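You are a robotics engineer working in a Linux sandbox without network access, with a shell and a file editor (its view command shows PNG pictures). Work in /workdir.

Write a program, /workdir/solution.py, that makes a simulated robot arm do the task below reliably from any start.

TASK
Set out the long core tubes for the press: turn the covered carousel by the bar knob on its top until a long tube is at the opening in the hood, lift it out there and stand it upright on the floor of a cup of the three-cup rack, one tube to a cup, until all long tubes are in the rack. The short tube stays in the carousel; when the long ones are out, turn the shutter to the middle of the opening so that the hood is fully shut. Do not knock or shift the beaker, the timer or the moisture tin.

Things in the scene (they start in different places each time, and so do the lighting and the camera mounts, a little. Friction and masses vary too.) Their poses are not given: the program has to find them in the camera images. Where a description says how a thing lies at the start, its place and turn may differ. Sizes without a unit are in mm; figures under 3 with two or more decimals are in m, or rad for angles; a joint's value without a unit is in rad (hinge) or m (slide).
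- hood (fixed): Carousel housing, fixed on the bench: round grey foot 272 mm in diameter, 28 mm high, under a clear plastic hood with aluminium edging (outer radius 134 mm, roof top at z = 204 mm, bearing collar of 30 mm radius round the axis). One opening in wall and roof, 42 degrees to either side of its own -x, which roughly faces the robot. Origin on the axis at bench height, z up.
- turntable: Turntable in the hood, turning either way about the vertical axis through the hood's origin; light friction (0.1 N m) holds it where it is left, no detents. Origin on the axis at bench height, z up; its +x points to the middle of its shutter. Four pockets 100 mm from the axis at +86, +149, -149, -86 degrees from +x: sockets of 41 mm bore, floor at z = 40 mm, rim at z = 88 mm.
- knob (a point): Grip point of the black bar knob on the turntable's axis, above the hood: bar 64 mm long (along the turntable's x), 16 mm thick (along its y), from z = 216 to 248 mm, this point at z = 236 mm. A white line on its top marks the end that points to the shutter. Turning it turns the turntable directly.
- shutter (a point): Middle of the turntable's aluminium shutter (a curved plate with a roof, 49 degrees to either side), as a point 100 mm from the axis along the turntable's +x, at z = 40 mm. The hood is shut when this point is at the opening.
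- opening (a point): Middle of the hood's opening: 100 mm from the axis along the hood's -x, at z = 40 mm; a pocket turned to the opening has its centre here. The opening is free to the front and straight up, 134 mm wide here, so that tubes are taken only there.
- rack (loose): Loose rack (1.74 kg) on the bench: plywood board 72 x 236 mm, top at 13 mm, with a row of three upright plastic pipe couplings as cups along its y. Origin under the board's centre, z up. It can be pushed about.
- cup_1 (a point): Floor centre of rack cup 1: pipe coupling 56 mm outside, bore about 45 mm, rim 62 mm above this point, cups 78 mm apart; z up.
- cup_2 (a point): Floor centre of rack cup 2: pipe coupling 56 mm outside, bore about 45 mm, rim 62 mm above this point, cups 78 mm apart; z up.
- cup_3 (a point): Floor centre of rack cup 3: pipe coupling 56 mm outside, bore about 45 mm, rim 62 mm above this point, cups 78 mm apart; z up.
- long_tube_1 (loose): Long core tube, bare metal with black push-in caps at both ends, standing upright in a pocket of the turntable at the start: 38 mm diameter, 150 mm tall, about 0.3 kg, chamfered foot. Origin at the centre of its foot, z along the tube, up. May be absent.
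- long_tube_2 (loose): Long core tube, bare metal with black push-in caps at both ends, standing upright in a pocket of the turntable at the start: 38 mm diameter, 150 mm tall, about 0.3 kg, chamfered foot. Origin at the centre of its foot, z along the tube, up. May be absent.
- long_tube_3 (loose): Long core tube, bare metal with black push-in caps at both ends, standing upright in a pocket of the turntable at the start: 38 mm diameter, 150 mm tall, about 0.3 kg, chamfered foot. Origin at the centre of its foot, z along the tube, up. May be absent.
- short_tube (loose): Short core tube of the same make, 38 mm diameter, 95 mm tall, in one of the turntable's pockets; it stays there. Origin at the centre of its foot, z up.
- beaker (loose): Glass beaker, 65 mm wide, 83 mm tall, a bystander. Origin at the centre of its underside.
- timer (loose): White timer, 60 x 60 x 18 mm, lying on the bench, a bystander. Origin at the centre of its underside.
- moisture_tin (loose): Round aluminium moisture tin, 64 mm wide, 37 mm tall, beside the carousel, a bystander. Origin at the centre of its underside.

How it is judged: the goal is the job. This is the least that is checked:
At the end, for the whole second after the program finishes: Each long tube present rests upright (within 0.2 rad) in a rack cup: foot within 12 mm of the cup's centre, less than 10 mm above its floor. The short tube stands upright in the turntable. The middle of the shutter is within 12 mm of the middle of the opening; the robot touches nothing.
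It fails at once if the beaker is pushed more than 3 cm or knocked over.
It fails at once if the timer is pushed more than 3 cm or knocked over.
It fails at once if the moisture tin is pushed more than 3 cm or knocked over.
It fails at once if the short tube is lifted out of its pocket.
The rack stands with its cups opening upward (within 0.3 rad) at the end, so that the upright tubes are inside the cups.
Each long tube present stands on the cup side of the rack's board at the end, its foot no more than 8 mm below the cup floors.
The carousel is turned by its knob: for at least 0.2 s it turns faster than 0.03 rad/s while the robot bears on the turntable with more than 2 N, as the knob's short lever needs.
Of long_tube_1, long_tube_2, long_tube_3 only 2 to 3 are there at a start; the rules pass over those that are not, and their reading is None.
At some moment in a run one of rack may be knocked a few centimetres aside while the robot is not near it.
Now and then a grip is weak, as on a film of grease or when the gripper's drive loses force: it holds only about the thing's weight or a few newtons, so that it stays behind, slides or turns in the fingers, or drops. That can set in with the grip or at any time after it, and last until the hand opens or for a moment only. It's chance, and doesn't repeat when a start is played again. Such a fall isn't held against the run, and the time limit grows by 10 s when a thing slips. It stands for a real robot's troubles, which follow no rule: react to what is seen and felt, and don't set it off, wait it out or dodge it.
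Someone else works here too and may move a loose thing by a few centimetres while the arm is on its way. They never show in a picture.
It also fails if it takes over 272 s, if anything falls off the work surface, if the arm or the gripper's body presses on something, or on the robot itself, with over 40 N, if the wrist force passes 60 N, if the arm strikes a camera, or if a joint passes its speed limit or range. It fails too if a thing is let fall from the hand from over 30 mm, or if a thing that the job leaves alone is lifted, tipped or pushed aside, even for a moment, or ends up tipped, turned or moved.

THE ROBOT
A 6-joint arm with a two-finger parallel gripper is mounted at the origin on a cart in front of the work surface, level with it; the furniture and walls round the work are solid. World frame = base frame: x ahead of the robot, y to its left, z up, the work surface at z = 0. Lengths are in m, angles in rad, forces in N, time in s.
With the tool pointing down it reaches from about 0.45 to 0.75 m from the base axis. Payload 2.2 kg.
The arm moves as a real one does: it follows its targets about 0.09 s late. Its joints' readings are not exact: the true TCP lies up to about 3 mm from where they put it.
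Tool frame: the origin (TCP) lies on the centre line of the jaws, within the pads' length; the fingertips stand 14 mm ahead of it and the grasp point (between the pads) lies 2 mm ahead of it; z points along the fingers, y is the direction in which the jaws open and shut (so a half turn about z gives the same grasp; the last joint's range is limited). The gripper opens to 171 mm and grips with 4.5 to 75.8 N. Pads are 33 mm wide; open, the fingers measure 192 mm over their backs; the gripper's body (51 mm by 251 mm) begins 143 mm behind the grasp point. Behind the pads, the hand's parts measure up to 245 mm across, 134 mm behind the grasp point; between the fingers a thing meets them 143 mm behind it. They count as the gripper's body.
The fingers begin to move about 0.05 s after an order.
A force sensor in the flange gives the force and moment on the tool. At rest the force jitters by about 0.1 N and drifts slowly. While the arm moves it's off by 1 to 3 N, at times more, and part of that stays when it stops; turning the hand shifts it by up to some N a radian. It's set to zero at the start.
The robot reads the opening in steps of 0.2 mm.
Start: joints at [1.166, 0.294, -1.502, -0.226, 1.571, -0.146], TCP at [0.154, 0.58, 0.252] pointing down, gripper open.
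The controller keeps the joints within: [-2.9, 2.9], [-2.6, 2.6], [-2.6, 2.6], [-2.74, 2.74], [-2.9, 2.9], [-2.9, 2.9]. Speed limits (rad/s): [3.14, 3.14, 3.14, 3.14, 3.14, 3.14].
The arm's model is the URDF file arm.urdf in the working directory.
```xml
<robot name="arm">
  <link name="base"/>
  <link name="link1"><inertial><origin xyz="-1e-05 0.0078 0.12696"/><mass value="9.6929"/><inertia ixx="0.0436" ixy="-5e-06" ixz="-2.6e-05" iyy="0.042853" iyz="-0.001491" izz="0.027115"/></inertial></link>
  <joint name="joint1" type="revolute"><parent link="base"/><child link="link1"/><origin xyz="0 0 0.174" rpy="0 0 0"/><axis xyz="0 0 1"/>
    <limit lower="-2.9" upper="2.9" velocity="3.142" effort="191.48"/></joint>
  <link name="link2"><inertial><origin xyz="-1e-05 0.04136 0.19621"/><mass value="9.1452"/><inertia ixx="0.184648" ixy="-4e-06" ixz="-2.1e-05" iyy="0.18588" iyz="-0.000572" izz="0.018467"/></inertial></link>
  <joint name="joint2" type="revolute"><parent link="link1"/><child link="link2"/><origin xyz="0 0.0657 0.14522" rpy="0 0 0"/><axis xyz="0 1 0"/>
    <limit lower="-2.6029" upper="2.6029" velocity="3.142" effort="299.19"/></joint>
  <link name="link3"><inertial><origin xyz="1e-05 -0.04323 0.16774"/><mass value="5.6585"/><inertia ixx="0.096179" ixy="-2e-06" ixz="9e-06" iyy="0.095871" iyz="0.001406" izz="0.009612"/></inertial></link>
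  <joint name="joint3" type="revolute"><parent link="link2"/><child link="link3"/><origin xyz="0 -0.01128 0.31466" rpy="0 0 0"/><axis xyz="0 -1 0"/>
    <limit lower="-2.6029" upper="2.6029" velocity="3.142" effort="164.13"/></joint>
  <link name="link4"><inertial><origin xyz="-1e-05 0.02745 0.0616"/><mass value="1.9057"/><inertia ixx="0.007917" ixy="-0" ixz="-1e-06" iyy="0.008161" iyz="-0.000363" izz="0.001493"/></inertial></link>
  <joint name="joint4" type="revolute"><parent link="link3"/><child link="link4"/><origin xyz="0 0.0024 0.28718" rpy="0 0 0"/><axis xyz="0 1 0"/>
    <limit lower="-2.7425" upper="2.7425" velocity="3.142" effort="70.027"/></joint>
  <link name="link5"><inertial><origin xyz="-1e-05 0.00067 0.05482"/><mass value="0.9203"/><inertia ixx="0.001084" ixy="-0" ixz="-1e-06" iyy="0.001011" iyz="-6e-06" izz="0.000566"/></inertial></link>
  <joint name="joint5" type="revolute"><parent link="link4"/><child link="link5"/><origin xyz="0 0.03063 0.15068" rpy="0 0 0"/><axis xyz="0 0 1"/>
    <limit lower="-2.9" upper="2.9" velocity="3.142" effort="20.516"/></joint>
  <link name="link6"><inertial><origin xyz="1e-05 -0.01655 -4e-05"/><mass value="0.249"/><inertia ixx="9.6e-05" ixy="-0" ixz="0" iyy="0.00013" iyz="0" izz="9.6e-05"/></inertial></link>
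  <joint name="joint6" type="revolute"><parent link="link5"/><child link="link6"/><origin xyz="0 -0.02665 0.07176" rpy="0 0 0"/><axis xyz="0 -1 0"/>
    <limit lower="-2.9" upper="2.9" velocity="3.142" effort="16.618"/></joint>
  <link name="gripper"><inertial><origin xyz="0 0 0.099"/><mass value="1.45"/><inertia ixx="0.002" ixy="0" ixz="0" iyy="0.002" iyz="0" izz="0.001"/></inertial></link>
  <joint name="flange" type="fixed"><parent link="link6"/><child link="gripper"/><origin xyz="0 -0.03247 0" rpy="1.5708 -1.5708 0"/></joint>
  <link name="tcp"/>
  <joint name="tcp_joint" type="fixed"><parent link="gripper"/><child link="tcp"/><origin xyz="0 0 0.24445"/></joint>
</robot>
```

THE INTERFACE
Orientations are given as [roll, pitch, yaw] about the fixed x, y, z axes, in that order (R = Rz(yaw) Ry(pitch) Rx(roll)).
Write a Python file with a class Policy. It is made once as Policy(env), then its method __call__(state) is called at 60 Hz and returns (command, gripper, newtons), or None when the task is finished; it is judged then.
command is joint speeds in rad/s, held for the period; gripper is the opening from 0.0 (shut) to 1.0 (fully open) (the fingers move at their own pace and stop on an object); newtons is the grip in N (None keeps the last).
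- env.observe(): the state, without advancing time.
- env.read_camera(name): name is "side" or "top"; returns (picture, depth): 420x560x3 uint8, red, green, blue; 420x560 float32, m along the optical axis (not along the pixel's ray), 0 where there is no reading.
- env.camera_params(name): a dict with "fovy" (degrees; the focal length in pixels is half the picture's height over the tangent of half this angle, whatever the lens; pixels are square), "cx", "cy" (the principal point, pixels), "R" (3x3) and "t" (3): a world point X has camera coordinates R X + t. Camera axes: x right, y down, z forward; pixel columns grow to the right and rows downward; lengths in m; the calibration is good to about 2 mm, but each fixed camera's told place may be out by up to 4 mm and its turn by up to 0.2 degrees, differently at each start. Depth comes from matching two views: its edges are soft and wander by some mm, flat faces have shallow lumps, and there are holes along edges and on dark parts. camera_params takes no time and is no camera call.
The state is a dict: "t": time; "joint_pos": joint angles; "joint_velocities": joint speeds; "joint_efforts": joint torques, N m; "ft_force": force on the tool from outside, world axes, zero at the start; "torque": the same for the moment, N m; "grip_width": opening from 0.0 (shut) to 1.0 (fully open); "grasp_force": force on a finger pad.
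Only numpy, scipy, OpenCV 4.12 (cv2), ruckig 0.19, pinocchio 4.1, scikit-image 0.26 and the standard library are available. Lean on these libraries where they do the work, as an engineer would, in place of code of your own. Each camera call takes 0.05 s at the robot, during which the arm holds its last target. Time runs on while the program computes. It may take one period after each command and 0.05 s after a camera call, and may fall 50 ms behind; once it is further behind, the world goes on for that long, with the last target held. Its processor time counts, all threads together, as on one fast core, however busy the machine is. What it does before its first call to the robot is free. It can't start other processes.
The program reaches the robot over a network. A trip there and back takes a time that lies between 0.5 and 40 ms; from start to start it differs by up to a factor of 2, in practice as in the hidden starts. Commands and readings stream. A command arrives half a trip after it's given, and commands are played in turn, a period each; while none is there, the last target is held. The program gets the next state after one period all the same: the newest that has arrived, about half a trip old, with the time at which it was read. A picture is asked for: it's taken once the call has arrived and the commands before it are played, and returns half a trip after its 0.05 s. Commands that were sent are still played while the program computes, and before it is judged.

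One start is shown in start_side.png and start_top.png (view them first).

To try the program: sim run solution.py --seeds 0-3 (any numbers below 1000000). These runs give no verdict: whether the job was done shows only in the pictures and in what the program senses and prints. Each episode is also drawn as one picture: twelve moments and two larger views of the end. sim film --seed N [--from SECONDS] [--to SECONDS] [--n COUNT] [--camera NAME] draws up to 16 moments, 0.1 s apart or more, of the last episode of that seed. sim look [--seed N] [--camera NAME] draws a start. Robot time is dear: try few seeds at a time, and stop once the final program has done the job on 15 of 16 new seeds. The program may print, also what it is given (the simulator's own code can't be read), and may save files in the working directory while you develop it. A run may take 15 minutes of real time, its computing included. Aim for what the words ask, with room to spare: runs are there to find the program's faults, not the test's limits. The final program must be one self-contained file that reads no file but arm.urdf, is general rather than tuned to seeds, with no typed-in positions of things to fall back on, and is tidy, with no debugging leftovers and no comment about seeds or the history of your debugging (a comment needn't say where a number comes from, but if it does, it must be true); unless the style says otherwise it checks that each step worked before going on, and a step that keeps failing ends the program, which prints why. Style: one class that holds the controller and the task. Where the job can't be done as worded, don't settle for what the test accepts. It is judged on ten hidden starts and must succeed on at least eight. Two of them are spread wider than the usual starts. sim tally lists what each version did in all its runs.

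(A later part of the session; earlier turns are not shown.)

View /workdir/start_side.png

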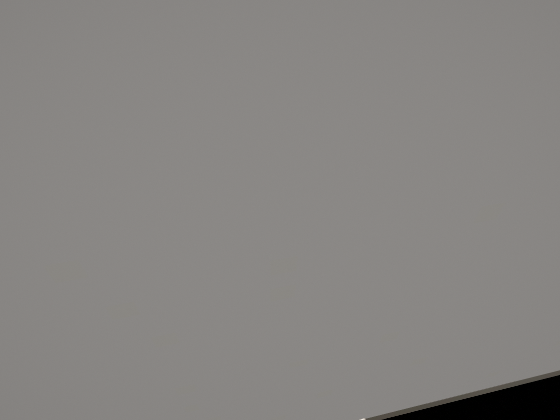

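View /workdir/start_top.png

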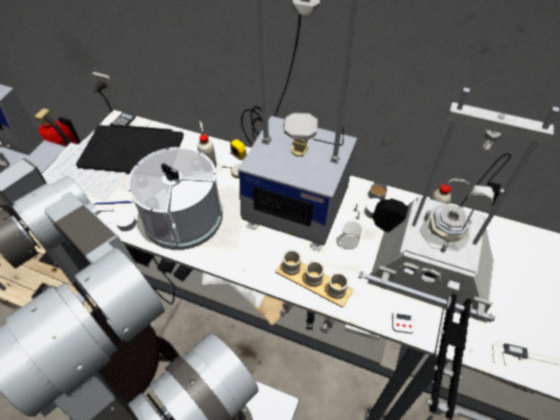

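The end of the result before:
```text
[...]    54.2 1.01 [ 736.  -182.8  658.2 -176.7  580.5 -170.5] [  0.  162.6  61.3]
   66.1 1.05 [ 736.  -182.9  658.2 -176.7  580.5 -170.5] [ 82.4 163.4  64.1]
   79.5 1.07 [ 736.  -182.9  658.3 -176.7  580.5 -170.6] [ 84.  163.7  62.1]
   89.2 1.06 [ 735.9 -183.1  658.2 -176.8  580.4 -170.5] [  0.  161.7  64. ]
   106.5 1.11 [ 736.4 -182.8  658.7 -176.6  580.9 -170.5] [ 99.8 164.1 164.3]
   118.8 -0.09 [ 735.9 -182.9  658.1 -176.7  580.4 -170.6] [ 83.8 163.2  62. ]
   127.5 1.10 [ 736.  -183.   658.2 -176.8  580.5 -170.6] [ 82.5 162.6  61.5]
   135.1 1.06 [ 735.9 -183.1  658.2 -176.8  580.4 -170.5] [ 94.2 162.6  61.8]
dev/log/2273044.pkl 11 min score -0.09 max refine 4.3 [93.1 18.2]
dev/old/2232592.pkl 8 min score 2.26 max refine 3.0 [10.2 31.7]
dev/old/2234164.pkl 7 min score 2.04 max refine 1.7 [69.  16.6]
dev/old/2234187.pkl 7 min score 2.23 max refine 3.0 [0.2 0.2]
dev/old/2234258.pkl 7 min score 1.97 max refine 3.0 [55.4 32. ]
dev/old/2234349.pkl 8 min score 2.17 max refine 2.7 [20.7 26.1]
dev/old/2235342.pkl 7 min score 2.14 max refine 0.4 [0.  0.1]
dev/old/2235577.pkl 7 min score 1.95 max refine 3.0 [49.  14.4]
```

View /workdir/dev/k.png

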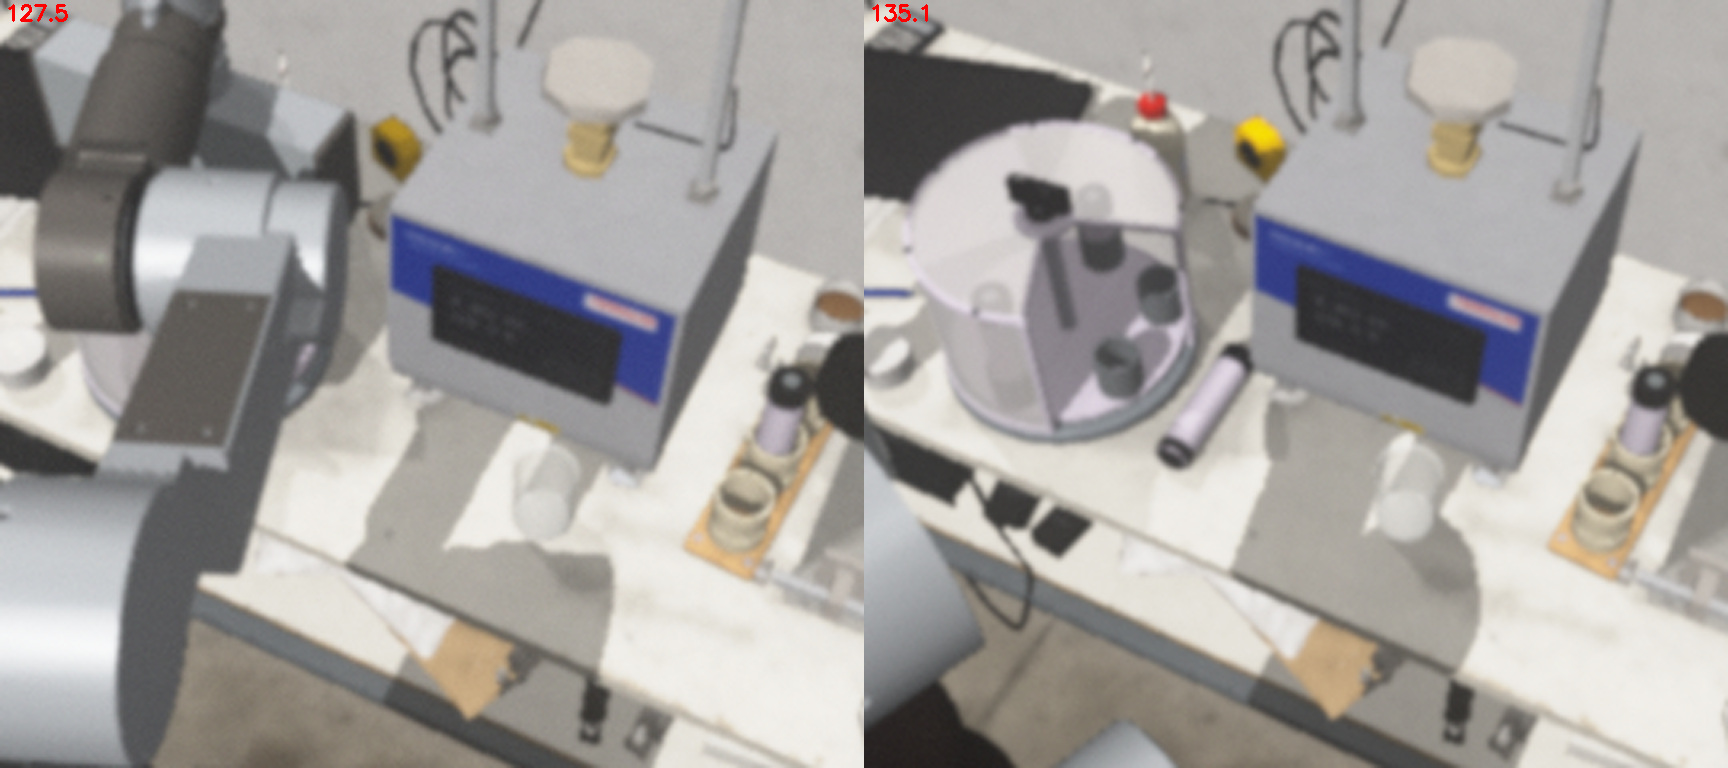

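```bash
cd /workdir; awk 'length>120{print FILENAME": "FNR}' solution.py; sed -n 1,470p solution.py
```

```text
"""Move the long core tubes from the covered carousel to the rack, then shut the hood.

Only the top camera is used, as the side camera's view is blocked by the wall. The arm hides
what it works on, so the scene is surveyed from the start position between the steps, and the
contacts are made by feel. A hand pose is [x, y, z, yaw] with the fingers pointing down. Every
method that takes robot time is a generator that yields one command per control period.
"""
import cv2
import numpy as np
import pinocchio as pin
from ruckig import (ControlInterface, InputParameter, OutputParameter, Result, Ruckig,
                    Synchronization)
from scipy import ndimage, optimize
from scipy.spatial import ConvexHull
from scipy.spatial.transform import Rotation

DT = 1 / 60
TRIES = 4

CAMERA, PICTURE_SHAPE = "top", (420, 560)
CELL, GRID_ORIGIN, GRID_SHAPE = 0.003, np.array([0.2, -0.75]), (240, 500)  # plan view of the bench

JAW_SPAN = 0.171
FLANGE_TO_TCP = 0.2445
# Outlines as upright cylinders: (lowest point above the TCP, places along the jaw axis, radius).
HAND_PARTS = [(-0.020, (-0.020, 0.020), 0.020),                 # fingers
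              (0.126, np.linspace(-0.105, 0.105, 9), 0.029),    # body
              (0.185, (0.0,), 0.050)]                           # wrist
TUBE_PART = (-0.150, (0.0,), 0.019)
REACH = 0.42, 0.70      # distances from the base at which a route may have its corner

HOOD_RADIUS, ROOF_Z = 0.134, 0.204
OPENING_HALF, SHUTTER_HALF = np.radians(42), np.radians(49)
POCKET_ANGLES = np.radians([86, 149, 211, 274])
POCKET_CIRCLE, POCKET_FLOOR = 0.100, 0.040
KNOB_THICKNESS, KNOB_TOP = 0.016, 0.248
TUBE_LENGTH, TUBE_DIAMETER, MOST_LONG_TUBES = 0.150, 0.038, 3
CUP_PITCH, CUP_FLOOR, CUP_RIM = 0.078, 0.013, 0.075
BOARD_HALF = np.array([0.118, 0.036])
BEAKER_HEIGHT = 0.083

TRAVEL_Z = 0.300        # TCP height of the empty hand
KNOB_GRIP_Z = 0.241
KNOB_STROKE = 2.2       # the largest turn that always fits the last joint's range
HOLD = 0.128            # TCP above the foot of a held tube
SLIDE = 0.040           # the most a tube can slide down in the fingers and still be held
CARRY_Z = BEAKER_HEIGHT + SLIDE + 0.005 + HOLD
FEEL_SPEED = 0.020      # slow enough for the stiff arm to stop gently on a contact
KNOB_NEWTONS, TUBE_NEWTONS = 35, 60


def unit(angle):
    return np.stack([np.cos(angle), np.sin(angle)], -1)


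def bearing(xy):
    return np.arctan2(xy[1], xy[0])


def wrap(angle, period=2 * np.pi):
    return (angle + period / 2) % period - period / 2


def at_height(xy, z):
    return np.concatenate([xy, np.broadcast_to(z, xy.shape[:-1])[..., None]], -1)


def distance(points, xy):
    """Horizontal distance of points from xy."""
    return np.linalg.norm(points[..., :2] - xy, axis=-1)


def cell_of(points):
    """The plan view's indices for points; those outside it go to its border."""
    cells = np.clip(np.rint((points[..., :2] - GRID_ORIGIN) / CELL), 0, np.subtract(GRID_SHAPE, 1)).astype(int)
    return cells[..., 0], cells[..., 1]


class TaskFailed(Exception):
    """The job cannot go on."""


class TubeLost(Exception):
    """The tube is not between the fingers any more."""


class Policy:
    def __init__(self, env):
        self.env = env
        self.state = env.observe()

        self.model = pin.buildModelFromUrdf("arm.urdf")
        self.data = self.model.createData()
        self.tcp_frame = self.model.getFrameId("tcp")
        self.q = np.array(self.state["joint_pos"], float)   # joint angles for self.pose
        self.sent = self.q.copy()                           # integral of the speeds sent
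        self.trim = np.zeros(6)                             # makes up for the joints' sag
        self.pose = self._pose_of(self.q)
        self.home = np.array([*self.pose[:2], TRAVEL_Z, self.pose[3]])
        self.jaw_target, self.newtons = JAW_SPAN, 20
        self.holding = False
        self.slow_force = np.zeros(3)

        params = env.camera_params(CAMERA)
        self.cam_rot = np.array(params["R"])
        self.eye = -self.cam_rot.T @ params["t"]
        self.centre_px = np.array([params["cx"], params["cy"]])
        self.focal = PICTURE_SHAPE[0] / 2 / np.tan(np.radians(params["fovy"]) / 2)
        self.rays = at_height((np.dstack(np.indices(PICTURE_SHAPE)[::-1]) - self.centre_px) / self.focal, 1.0)
        self.rgb = self.depth = self.cloud = None

        self.hood = self.table_yaw = self.open_dir = None
        self.unchecked = []             # pockets still to be looked into, in turning order
        self.cups = None
        self.filled = np.zeros(3, bool)
        self.heights = None             # plan view of the heights of things at the start
        self.room_above = {}            # height in mm: plan view of the distance to anything taller
        self.bare_room = None           # plan view of the distance to anything but bare bench
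        self.knob_touches = []
        self.offset = np.zeros(2)       # arm's coordinates less camera's, felt at the knob

        self.task = self._task()

    def __call__(self, state):
        self.state = state
        self.slow_force += 0.05 * (state["ft_force"] - self.slow_force)
        try:
            return next(self.task, None)
        except TaskFailed as reason:
            print(f"Stopped: {reason}.")
            return None

    # ------------------------------------------------------------------ the job

    def _task(self):
        self._look()
        self._level_camera()
        self._map_obstacles()
        self._locate_carousel()
        yield from self._move(self.home)

        while self.unchecked and self.filled.sum() < MOST_LONG_TUBES:
            pocket = self.unchecked[0]
            yield from self._turn_to_opening(pocket, np.radians(6))
            if self._holds_long_tube(pocket):
                yield from self._set_out(pocket)
            self.unchecked.remove(pocket)
        yield from self._turn_to_opening(0.0, np.radians(2))
        if self.filled.sum() < MOST_LONG_TUBES - 1:
            raise TaskFailed("fewer than two long tubes are in the rack")
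        print(f"Done: {self.filled.sum()} long tubes are in the rack and the hood is shut.")

    def _survey(self):
        """Take the empty hand out of the camera's way and look at the whole bench."""
        yield from self._move_z(TRAVEL_Z)
        for pose in self._route(self.home):
            yield from self._move(pose, speed=0.5)
        yield from self._wait(0.15)
        self._look()
        self._locate_rack()
        seated_top = CUP_FLOOR + TUBE_LENGTH
        self.filled = np.array([abs(self._top_height(cup) - seated_top) < 0.015 for cup in self.cups])
        bare = cv2.morphologyEx(np.uint8(self._plan_view(-0.007, 0.007) > 0), cv2.MORPH_CLOSE, np.ones((3, 3)))
        self.bare_room = ndimage.distance_transform_edt(bare) * CELL

    # ------------------------------------------------------------------ the carousel

    def _turn_to_opening(self, angle, tolerance):
        """Bring the turntable's direction `angle` to the middle of the opening."""
        for _ in range(TRIES):
            turn = np.clip(wrap(self.open_dir - angle - self.table_yaw), -KNOB_STROKE, KNOB_STROKE)
            felt = yield from self._turn_knob(turn)
            yield from self._survey()
            seen = min((wrap(knob[2] - self.table_yaw) for knob in self._fit_knob(self.hood)), key=abs)
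            if not felt or abs(seen) > np.radians(15):
                print("The knob did not follow the hand.")
                self.table_yaw += seen
                continue
            if self._roof_mismatch(self.table_yaw) > 0.3:
                print("The shutter is not where it was expected.")
                self._locate_carousel()
                continue
            if abs(wrap(self.table_yaw - self.open_dir)) > OPENING_HALF + SHUTTER_HALF + 0.2:
                self.open_dir = self._fit_opening()     # sharpest with the shutter out of the way
            if abs(wrap(self.open_dir - angle - self.table_yaw)) < tolerance:
                return
        raise TaskFailed("the turntable could not be turned into place")

    def _turn_knob(self, turn):
        """Turn the knob; tell whether it lay square in the jaws at the end."""
        xy = self.hood + self.offset
        yaw = bearing(xy) + wrap(self.table_yaw + turn / 2 - bearing(xy), np.pi) - turn / 2
        if not (yield from self._reach_down([*xy, KNOB_GRIP_Z, yaw], KNOB_TOP + 0.024)):
            return False

        def square():
            return abs(self._jaw_width() - KNOB_THICKNESS) < 0.001

        rest = yield from self._clamp(KNOB_NEWTONS)
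        if square():
            self._note_knob_touch()
            yield from self._move([*self.pose[:3], yaw + turn], spin=0.7, rest=rest,
                                  stop=lambda: self._jaw_width() > KNOB_THICKNESS + 0.004)
            yield from self._wait(0.5, rest)
            self.table_yaw += self.pose[3] - yaw
        followed = square()
        if followed:
            self._note_knob_touch()
        yield from self._release()
        return followed

    def _note_knob_touch(self):
        """The axis lies in the mid-plane of the jaws; the planes felt so far give self.offset."""
        pose = self._pose_of(self.state["joint_pos"])
        normal = unit(pose[3] + np.pi / 2)
        self.knob_touches.append([*normal, normal @ (pose[:2] - self.hood)])
        rows = np.vstack([self.knob_touches, 0.05 * np.eye(2, 3)])
        self.offset = np.linalg.lstsq(rows[:, :2], rows[:, 2], rcond=None)[0]

    def _to_arm(self, xy, z):
        """The arm's coordinates of a point seen at xy on height z.

        The offset felt at the knob is shared out over errors of the camera's x, y, height and
        yaw, each weighted by its likely size in mm or mrad.
        """
        def effects(point, height):
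            ray = point - self.eye[:2]
            return np.column_stack([np.eye(2), ray / (self.eye[2] - height), [-ray[1], ray[0]]]) * [3, 3, 3.5, 3.5]

        return xy + effects(xy, z) @ np.linalg.pinv(effects(self.hood, KNOB_GRIP_Z)) @ self.offset

    def _pocket_xy(self, pocket):
        return self.hood + POCKET_CIRCLE * unit(self.table_yaw + pocket)

    def _holds_long_tube(self, pocket):
        return abs(self._top_height(self._pocket_xy(pocket)) - POCKET_FLOOR - TUBE_LENGTH) < 0.02

    # ------------------------------------------------------------------ the tubes

    def _set_out(self, pocket):
        """Get the tube of `pocket` into a cup, from wherever a slip may leave it."""
        wanted, before = self.filled.sum() + 1, self.depth
        for _ in range(TRIES):
            if self._holds_long_tube(pocket):
                yaw = wrap(self.table_yaw + pocket + np.pi)
                yield from self._transfer(self._pocket_xy(pocket), POCKET_FLOOR, yaw)
            else:
                xy, floor = self._find_stray_tube(before)
                yield from self._transfer(xy, floor, self._best_pose(xy + self.offset, floor + HOLD)[0][3])
            yield from self._survey()
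            if self.filled.sum() >= wanted:
                return
            print("The tube is not in the rack yet.")
        raise TaskFailed("a tube could not be brought to the rack")

    def _transfer(self, xy, floor, yaw):
        """Take the tube that stands at xy on `floor` and stand it in an empty cup."""
        top = floor + TUBE_LENGTH
        if not (yield from self._reach_down([*self._to_arm(xy, top), floor + HOLD, yaw], top + 0.037)):
            return
        try:
            yield from self._take_hold()
            for _ in range(TRIES):
                if not (yield from self._move_z(CARRY_Z, speed=0.1, stop=self._grip_is_weak)):
                    break
                yield from self._regrip(floor)
            else:
                raise TaskFailed("the grip gives way each time the tube is lifted")
            if distance(xy, self.hood) < HOOD_RADIUS:
                yield from self._carry_straight(self._lookout())
            if not (yield from self._stand_in_rack()):
                print("The tube may have turned in the fingers: standing it on the bench to take it afresh.")
                yield from self._carry(self._clear_spot())
                yield from self._set_down(0.0)
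        except TubeLost:
            print("The tube slipped out of the fingers.")
        yield from self._release()

    def _take_hold(self):
        yield from self._clamp(TUBE_NEWTONS)
        if abs(self._jaw_width() - TUBE_DIAMETER) > 0.004:
            raise TubeLost
        self.holding = True

    def _set_down(self, floor):
        yield from self._move_z(floor + HOLD + SLIDE + 0.01, speed=0.25)
        yield from self._move_z(floor + HOLD - 0.003, speed=FEEL_SPEED, stop=self._contact(8))

    def _regrip(self, floor):
        print("Weak grip: setting the tube down to take it again.")
        yield from self._set_down(floor)
        yield from self._release()
        yield from self._move_z(floor + HOLD, speed=0.05)
        yield from self._take_hold()

    def _lookout(self):
        """A carrying pose in front of the opening in which the arm does not hide the rack."""
        swing = np.clip(wrap(bearing(-self.hood) + 0.25 - self.open_dir), -0.35, 0.35)
        xy = self.hood + self.offset + (HOOD_RADIUS + 0.04) * unit(self.open_dir + swing)
        return np.array([*xy, CARRY_Z, 0.0])

    def _carry(self, goal):
        """Take the held tube round the obstacles to goal, and over any racked tube in its way."""
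        if np.allclose(goal, self.pose):
            return
        route = self._route(goal)
        way = np.linspace([self.pose, *route[:-1]], route, 20)
        if any(distance(way, cup + self.offset).min() < 0.06 for cup in self.cups[self.filled]):
            lift = [0, 0, CUP_FLOOR + TUBE_LENGTH - BEAKER_HEIGHT, 0]
            route = [pose + lift for pose in [self.pose, *route]] + [goal]
        for pose in route:
            yield from self._carry_straight(pose)

    def _carry_straight(self, goal):
        """Move the held tube; should the grip weaken over bare bench, set it down and take it again."""
        def must_set_down():
            return self._grip_is_weak() and self._can_set_down(self.pose)

        for _ in range(TRIES):
            if not (yield from self._move(goal, speed=0.22, stop=must_set_down)):
                return
            if must_set_down():
                z = self.pose[2]
                yield from self._regrip(0.0)
                yield from self._move_z(z, speed=0.1)
        raise TaskFailed("the grip gives way each time the tube is carried")

    def _choose_cup(self):
        """The carrying pose over an empty cup. Far cups come first, unless the hand is cramped there."""
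        def merit(option):
            pose, room = option
            return min(room, 0.0), distance(pose, 0) - pose[1]

        places = [self._to_arm(cup, CUP_RIM) for cup in self.cups[~self.filled]]
        pose, room = max((self._best_pose(xy, CUP_FLOOR + HOLD) for xy in places), key=merit)
        if room < -0.010:
            raise TaskFailed("there is no room for the hand at any empty cup")
        return np.array([*pose[:2], CARRY_Z, pose[3]])

    def _stand_in_rack(self):
        """Try the rack for as long as its moving explains the misses; tell whether the tube is in."""
        for attempt in range(TRIES):
            yield from self._carry(self._lookout())
            self._look(2)
            previous = self.cups
            self._locate_rack()
            if attempt and abs(self.cups - previous).max() < 0.004:
                break
            yield from self._carry(self._choose_cup())
            if (yield from self._try_cup()):
                return True
        return False

    def _try_cup(self):
        """Feel the tube into the cup below it; tell whether it stands there."""
        for _ in range(TRIES):
            yield from self._settle()
            free = yield from self._mean_wrench()
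            rest = self._side_force(free[3:])
            touched = yield from self._lower_into_cup(rest)
            foot_z = self.pose[2] - HOLD
            if not touched:
                break
            if foot_z < CUP_FLOOR + SLIDE:
                if self._grip_is_weak():
                    yield from self._release(0.006)
                    yield from self._take_hold()
                if (yield from self._between_walls(rest)):
                    return True
                break
            yield from self._wait(0.15)
            step = self._step_off_rim((yield from self._mean_wrench()) - free)
            yield from self._move_z(self.pose[2] + 0.012, speed=0.05)
            if foot_z > CUP_RIM - 0.005:   # flat on the rim, not on the tube's chamfer
                break
            yield from self._move(self.pose + [*step, 0, 0], speed=0.05)
        print("The tube did not go into the cup.")
        yield from self._move_z(CARRY_Z, speed=0.1)
        return False

    def _lower_into_cup(self, rest):
        """Lower the tube until it rests on something, a little past the cup's floor at most."""
        contact = self._contact(6)
        for foot_z, speed in (CUP_FLOOR + 0.002, FEEL_SPEED), (CUP_FLOOR - 0.008, FEEL_SPEED / 2):
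            if (yield from self._move_z(foot_z + HOLD, speed=speed, stop=contact, rest=rest)):
                return True
        yield from self._wait(0.15)
        return contact() or self._grip_is_weak()

    def _between_walls(self, rest):
        """Feel for a cup's wall on both sides of the tube; if so, stand it midway between them."""
        standing_z, across, walls = self.pose[2], unit(self.pose[3] + np.pi / 2), []
        yield from self._move_z(standing_z + 0.006, speed=0.05)
        yield from self._wait(0.15)
        start = self.pose.copy()
        for side in across, -across:    # along the jaw axis the tube cannot swing in the fingers
            def at_wall():
                return (rest - self._side_force(self.state["torque"])) @ side > 2 or self._grip_is_weak()

            if not (yield from self._move(start + [*(0.010 * side), 0, 0], speed=0.008, stop=at_wall)):
                yield from self._move(start, speed=0.05)
                return False
            walls.append(self.pose.copy())
        yield from self._move(np.mean(walls, 0), speed=0.05)
        yield from self._move_z(standing_z - 0.002, speed=FEEL_SPEED / 2, stop=self._contact(4))
        return True

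    @staticmethod
    def _step_off_rim(wrench):
        """A small step away from the point of the tube's foot on which the wrench acts."""
        force, torque = wrench[:3], wrench[3:]
        lever = FLANGE_TO_TCP + HOLD
        towards = np.array([-torque[1], torque[0]]) - lever * force[:2]
        return -0.0025 * unit(bearing(towards))

    # ------------------------------------------------------------------ free space

    def _map_obstacles(self):
        """Note the heights of everything but the robot, which stands in front of the bench."""
        bench_front = np.percentile(self.cloud[self._bench_pixels()][:, 0], 1)
        points = self.cloud[self.cloud[..., 0] > bench_front]
        self.heights = np.zeros(GRID_SHAPE)
        np.maximum.at(self.heights, cell_of(points), points[:, 2])

    def _clearance(self, poses, z):
        """The horizontal gap between the obstacles and the hand, with any tube, for poses at height z."""
        parts = HAND_PARTS + [TUBE_PART] * int(self.holding and z >= CARRY_Z - 0.001)
        xy, jaw_axis = poses[..., None, :2] - self.offset, unit(poses[..., None, 3] + np.pi / 2)
        gaps = []
        for lowest, places, radius in parts:
            level = round(1000 * (z + lowest))
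            if level not in self.room_above:
                free = np.uint8(self.heights < level / 1000)
                self.room_above[level] = CELL * cv2.distanceTransform(free, cv2.DIST_L2, 5)
            gaps.append(self.room_above[level][cell_of(xy + np.c_[list(places)] * jaw_axis)].min(-1) - radius)
        return np.min(gaps, 0)

    def _best_pose(self, xy, z):
        """The pose at a place with the smallest turn of the hand that leaves it room, and that room."""
        poses = np.array([[*xy, z, yaw] for yaw in np.radians(np.arange(-80, 91, 10))])
        room = np.minimum(self._clearance(poses, z), 0.030)
        best = np.argmax(room - 0.002 * abs(poses[:, 3]))
        return poses[best], room[best]

    def _route(self, goal):
        """The poses on a short, clear way to goal at its height: straight, or round one corner."""
        def cost(*corners):
            way = np.concatenate([np.linspace(a, b, 30) for a, b in zip(corners, corners[1:])])
            gaps = self._clearance(way, goal[2])
            length = np.linalg.norm(np.diff(way[..., :2], axis=0), axis=-1).sum(0)
            squeeze = np.maximum(0.030 - gaps, 0)
            return length + 20 * (squeeze.max(0) + squeeze.mean(0)), gaps.min(0)

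        best_cost, gap = cost(self.pose, goal)
        route = [goal]
        if gap < 0.030:
            low, high = np.minimum(self.pose, goal) - 0.05, np.maximum(self.pose, goal) + 0.05
            vias = np.array([[x, y, goal[2], yaw] for x in np.arange(low[0], high[0], 0.025)
                             for y in np.arange(low[1], high[1], 0.025) for yaw in (self.pose[3], goal[3])
                             if REACH[0] < np.hypot(x, y) < REACH[1]])
            costs, gaps = cost(self.pose, vias, goal)
            if costs.min() + 0.1 < best_cost:
                route, gap = [vias[costs.argmin()], goal], gaps[costs.argmin()]
        if gap < -0.010:
            raise TaskFailed("there is no free way for the hand")
        return route

    def _can_set_down(self, poses):
        xy = poses[..., :2] - self.offset
        off_rack = np.min([distance(xy, cup) for cup in self.cups], 0) > 0.075
```

```bash
cd /workdir; md5sum solution.py; sim run solution.py --seeds 367 | cut -c1-250;  sim run solution.py --seeds 400-407 | tee dev/f1.txt | cut -c1-250
```

```text
604d3ea6e556ae94313e908ea0a3ce94  solution.py
seed 367: ran (199.99 s, 2.01 s of it while the program computed)
  peaks (forces smoothed over 0.04 s; joint_speed as a share of its limit): {'wrist_N': 24.81, 'joint_speed': 0.46}; upsets: ['rack knocked at 30.0 s']
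  printed:
    The tube did not go into the cup.
    The tube did not go into the cup.
    The tube may have turned in the fingers: standing it on the bench to take it afresh.
    The tube is not in the rack yet.
    Weak grip: closing again.
    Done: 3 long tubes are in the rack and the hood is shut.
seed 367 drawn, picture: /workdir/pics/film_76_367.png
1 run
seed 400: ran (181.82 s, 2.56 s of it while the program computed)
  peaks (forces smoothed over 0.04 s; joint_speed as a share of its limit): {'wrist_N': 22.99, 'joint_speed': 0.62}; upsets: ['rack knocked at 28.1 s']
  printed:
    The tube did not go into the cup.
    The tube did not go into the cup.
    The tube may have turned in the fingers: standing it on the bench to take it afresh.
    The tube is not in the rack yet.
    Done: 3 long tubes are in the rack and the hood is shut.
seed 401: ran (126.8 s, 1.82 s of it while the program computed)
  peaks (forces smoothed over 0.04 s; joint_speed as a share of its limit): {'wrist_N': 24.63, 'joint_speed': 0.47}; upsets: ['rack was moved 19 mm at 29.3 s']
  printed:
    The tube did not go into the cup.
    Done: 2 long tubes are in the rack and the hood is shut.
seed 402: ran (125.39 s, 1.8 s of it while the program computed)
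  peaks (forces smoothed over 0.04 s; joint_speed as a share of its limit): {'wrist_N': 24.35, 'joint_speed': 0.64}; upsets: ['rack was moved 20 mm at 24.6 s']
  printed:
    The tube did not go into the cup.
    Done: 2 long tubes are in the rack and the hood is shut.
seed 403: ran (149.99 s, 1.97 s of it while the program computed)
  peaks (forces smoothed over 0.04 s; joint_speed as a share of its limit): {'wrist_N': 24.62, 'joint_speed': 0.47}; upsets: ['rack knocked at 21.1 s', 'rack was moved 28 mm at 36.4 s']
  printed:
    The tube did not go into the cup.
    Done: 3 long tubes are in the rack and the hood is shut.
seed 404: ran (148.43 s, 2.07 s of it while the program computed)
  peaks (forces smoothed over 0.04 s; joint_speed as a share of its limit): {'wrist_N': 25.3, 'joint_speed': 0.64}; upsets: ['rack was moved 27 mm at 27.0 s', 'rack knocked at 44.6 s']
  printed:
    The tube did not go into the cup.
    Done: 3 long tubes are in the rack and the hood is shut.
seed 405: ran (142.16 s, 1.86 s of it while the program computed)
  peaks (forces smoothed over 0.04 s; joint_speed as a share of its limit): {'wrist_N': 24.49, 'joint_speed': 0.49}; upsets: ['rack knocked at 41.4 s']
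  printed:
    Done: 3 long tubes are in the rack and the hood is shut.
seed 406: ran (159.24 s, 1.73 s of it while the program computed)
  peaks (forces smoothed over 0.04 s; joint_speed as a share of its limit): {'wrist_N': 24.94, 'joint_speed': 0.46}; upsets: ['rack knocked at 27.5 s']
  printed:
    The tube did not go into the cup.
    Done: 3 long tubes are in the rack and the hood is shut.
seed 407: ran (126.52 s, 1.64 s of it while the program computed)
  peaks (forces smoothed over 0.04 s; joint_speed as a share of its limit): {'wrist_N': 24.58, 'joint_speed': 0.47}; upsets: ['rack knocked at 26.5 s']
  printed:
    The tube did not go into the cup.
    Done: 2 long tubes are in the rack and the hood is shut.
seed 400 drawn, picture: /workdir/pics/film_84_400.png
seed 401 drawn, picture: /workdir/pics/film_84_401.png
seed 402 drawn, picture: /workdir/pics/film_84_402.png
seed 403 drawn, picture: /workdir/pics/film_84_403.png
seed 404 drawn, picture: /workdir/pics/film_84_404.png
seed 405 drawn, picture: /workdir/pics/film_84_405.png
seed 406 drawn, picture: /workdir/pics/film_84_406.png
seed 407 drawn, picture: /workdir/pics/film_84_407.png
8 run
```

```bash
cd /workdir; sim run solution.py --seeds 408-415 | tee dev/f2.txt | cut -c1-250; python - <<'E'
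import cv2,numpy as np,glob,os
V=[]
for s in range(400,416):
    f=max(glob.glob(f'pics/film_*_{s}.png'),key=os.path.getmtime)
    im=cv2.resize(cv2.imread(f)[675+125:675+355,115:445],None,fx=1.45,fy=1.45,interpolation=cv2.INTER_CUBIC); cv2.putText(im,str(s),(3,18),0,.6,(0,0,255),2); V.append(im)
cv2.imwrite('dev/k.png',np.vstack([np.hstack(V[i:i+4]) for i in range(0,16,4)]))
E
```

View /workdir/dev/k.png

```text
seed 408: ran (123.26 s, 1.79 s of it while the program computed)
  peaks (forces smoothed over 0.04 s; joint_speed as a share of its limit): {'wrist_N': 25.52, 'joint_speed': 0.69}; upsets: ['rack was moved 26 mm at 22.6 s', 'rack knocked at 45.1 s']
  printed:
    The tube did not go into the cup.
    Done: 2 long tubes are in the rack and the hood is shut.
seed 409: ran (115.71 s, 1.6 s of it while the program computed)
  peaks (forces smoothed over 0.04 s; joint_speed as a share of its limit): {'wrist_N': 23.64, 'joint_speed': 0.47}
  printed:
    Done: 2 long tubes are in the rack and the hood is shut.
seed 410: ran (152.88 s, 2.01 s of it while the program computed)
  peaks (forces smoothed over 0.04 s; joint_speed as a share of its limit): {'wrist_N': 26.0, 'joint_speed': 0.61}; upsets: ['rack knocked at 36.0 s']
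  printed:
    The tube did not go into the cup.
    Done: 3 long tubes are in the rack and the hood is shut.
seed 411: ran (140.92 s, 1.99 s of it while the program computed)
  peaks (forces smoothed over 0.04 s; joint_speed as a share of its limit): {'wrist_N': 25.4, 'joint_speed': 0.45}; upsets: ['rack was moved 29 mm at 28.5 s', 'rack knocked at 35.9 s']
  printed:
    The tube did not go into the cup.
    The tube did not go into the cup.
    Weak grip: closing again.
    Done: 2 long tubes are in the rack and the hood is shut.
seed 412: ran (143.97 s, 1.69 s of it while the program computed)
  peaks (forces smoothed over 0.04 s; joint_speed as a share of its limit): {'wrist_N': 10.02, 'joint_speed': 0.66}; upsets: ['rack knocked at 10.3 s']
  printed:
    Done: 3 long tubes are in the rack and the hood is shut.
seed 413: ran (146.16 s, 1.82 s of it while the program computed)
  peaks (forces smoothed over 0.04 s; joint_speed as a share of its limit): {'wrist_N': 10.86, 'joint_speed': 0.66}; upsets: ['rack was moved 29 mm at 27.1 s']
  printed:
    The tube did not go into the cup.
    Done: 3 long tubes are in the rack and the hood is shut.
seed 414: ran (115.73 s, 1.36 s of it while the program computed)
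  peaks (forces smoothed over 0.04 s; joint_speed as a share of its limit): {'wrist_N': 24.93, 'joint_speed': 0.48}; upsets: ['rack knocked at 8.1 s']
  printed:
    Done: 2 long tubes are in the rack and the hood is shut.
seed 415: ran (116.25 s, 1.29 s of it while the program computed)
  peaks (forces smoothed over 0.04 s; joint_speed as a share of its limit): {'wrist_N': 24.11, 'joint_speed': 0.45}; upsets: ['rack knocked at 40.3 s']
  printed:
    Done: 2 long tubes are in the rack and the hood is shut.
seed 408 drawn, picture: /workdir/pics/film_92_408.png
seed 409 drawn, picture: /workdir/pics/film_92_409.png
seed 410 drawn, picture: /workdir/pics/film_92_410.png
seed 411 drawn, picture: /workdir/pics/film_92_411.png
seed 412 drawn, picture: /workdir/pics/film_92_412.png
seed 413 drawn, picture: /workdir/pics/film_92_413.png
seed 414 drawn, picture: /workdir/pics/film_92_414.png
seed 415 drawn, picture: /workdir/pics/film_92_415.png
8 run
```

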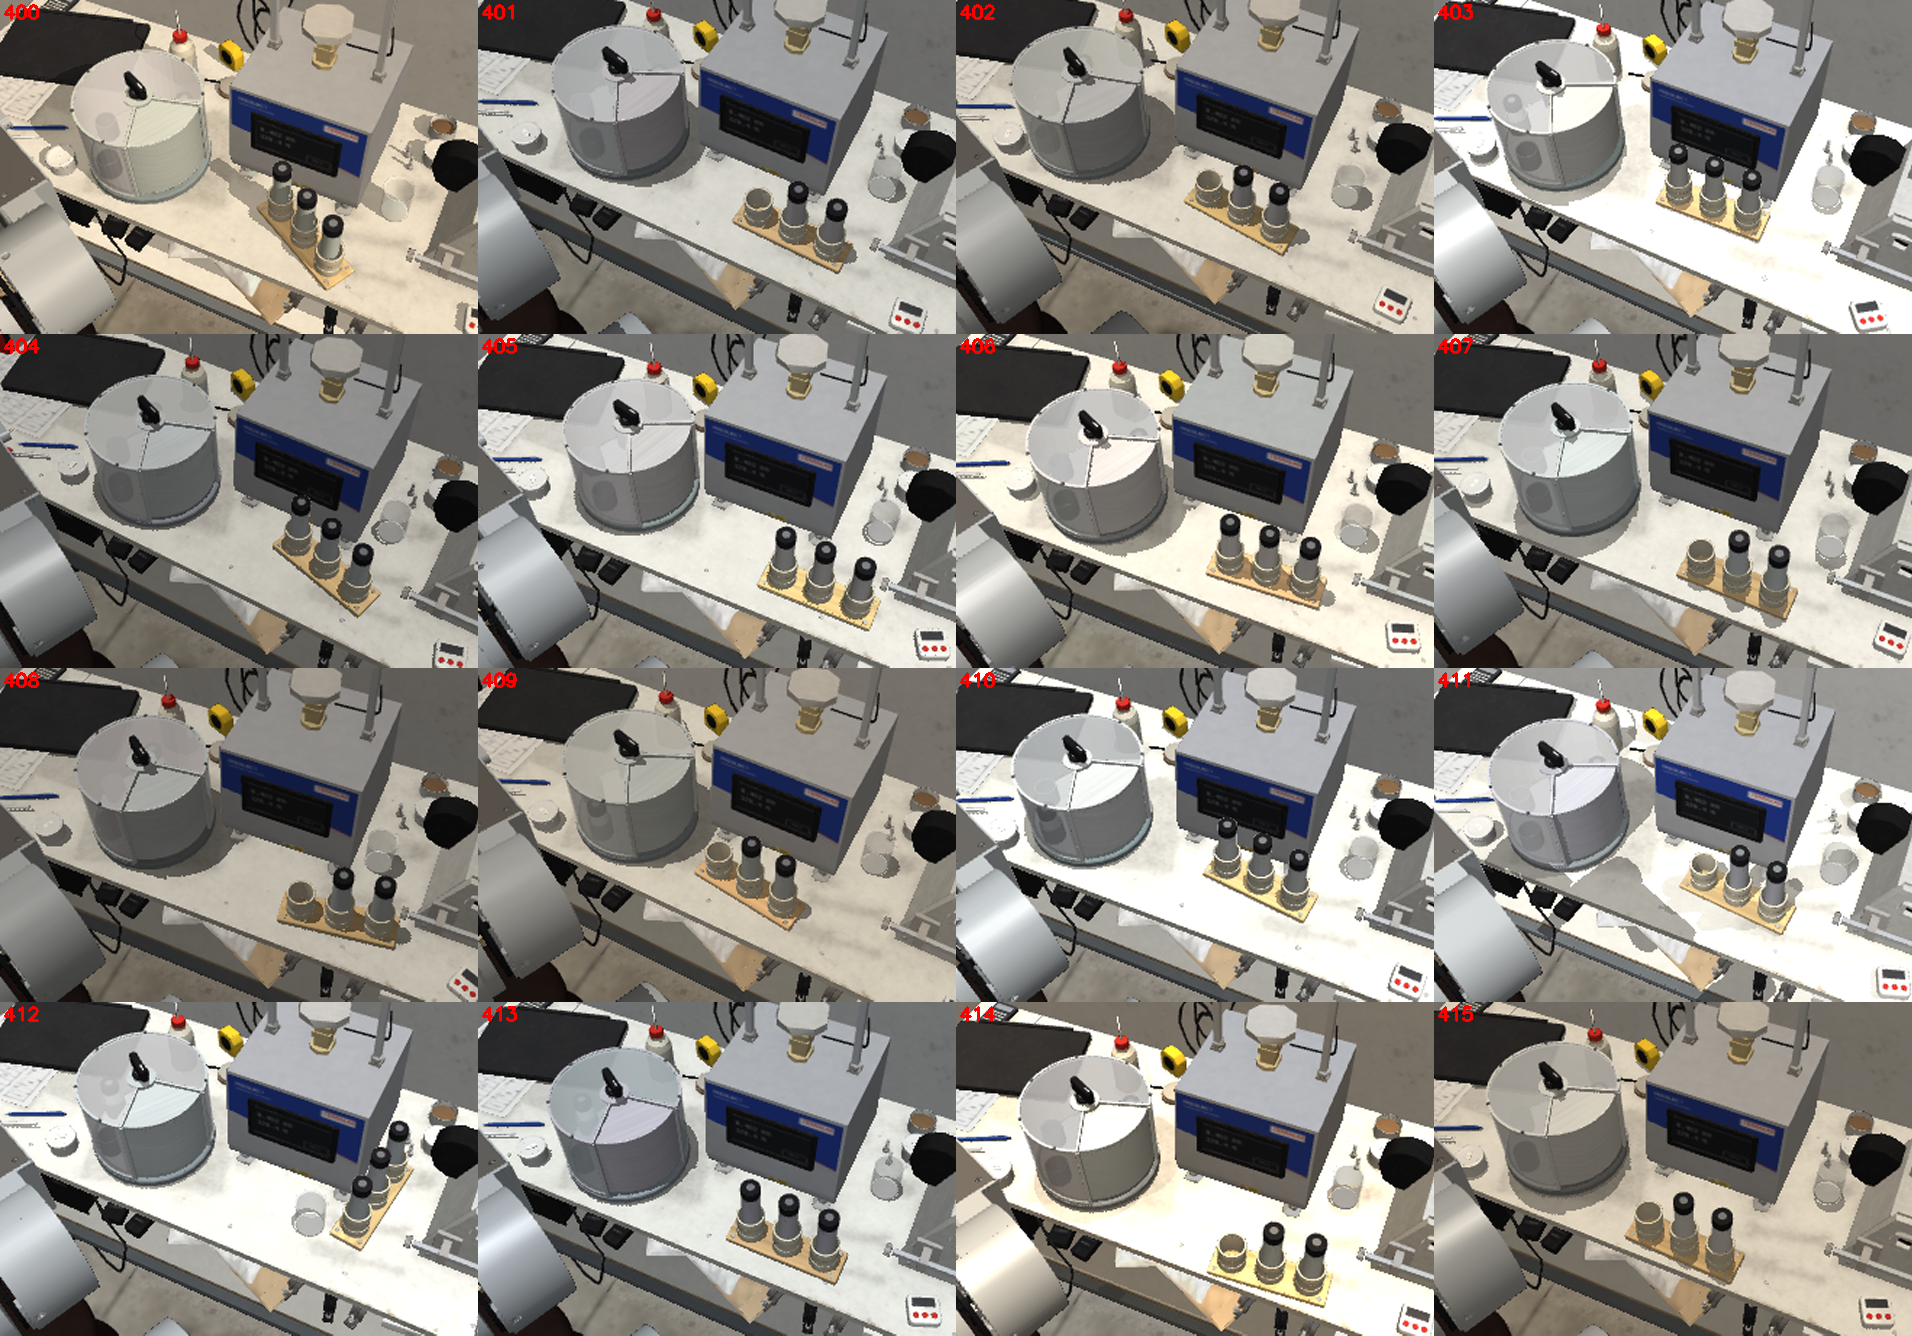

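```bash
cd /workdir && md5sum solution.py && wc -l solution.py && sim tally | tail -60
```

```text
604d3ea6e556ae94313e908ea0a3ce94  solution.py
833 solution.py
versions 1-21: 59 runs
version 22, dev/p1.py: 1 runs, on seeds 345; peak wrist force 0 N, highest fall 0 mm, largest shift of a thing to be left alone 0 mm
version 23, dev/p1.py: 1 runs, on seeds 354; peak wrist force 0 N, highest fall 0 mm, largest shift of a thing to be left alone 0 mm
version 24, dev/p1.py: 1 runs, on seeds 358; peak wrist force 0 N, highest fall 0 mm, largest shift of a thing to be left alone 0 mm
version 25, dev/p1.py: 1 runs, on seeds 359; peak wrist force 0 N, highest fall 0 mm, largest shift of a thing to be left alone 0 mm
version 26, dev/p1.py: 1 runs, on seeds 361; peak wrist force 0 N, highest fall 0 mm, largest shift of a thing to be left alone 0 mm
version 27, dev/p1.py: 1 runs, on seeds 367; peak wrist force 0 N, highest fall 0 mm, largest shift of a thing to be left alone 0 mm
version 28, dev/p1.py: 1 runs, on seeds 371; peak wrist force 0 N, highest fall 0 mm, largest shift of a thing to be left alone 0 mm
version 29, dev/p1.py: 1 runs, on seeds 378; peak wrist force 0 N, highest fall 0 mm, largest shift of a thing to be left alone 0 mm
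version 30, dev/run_367.py: 4 runs, on seeds 201,301,359,367; peak wrist force 25 N, highest fall 0 mm, largest shift of a thing to be left alone 0 mm
version 31, dev/run_316.py: 1 runs, on seeds 316; peak wrist force 25 N, highest fall 1063 mm, largest shift of a thing to be left alone 0 mm
version 32, dev/run_367.py: 3 runs, on seeds 354,361,367; peak wrist force 25 N, highest fall 0 mm, largest shift of a thing to be left alone 0 mm
version 33, solution.py as it stands: 17 runs, on seeds 367,400-415; peak wrist force 26 N, highest fall 0 mm, largest shift of a thing to be left alone 0 mm
```

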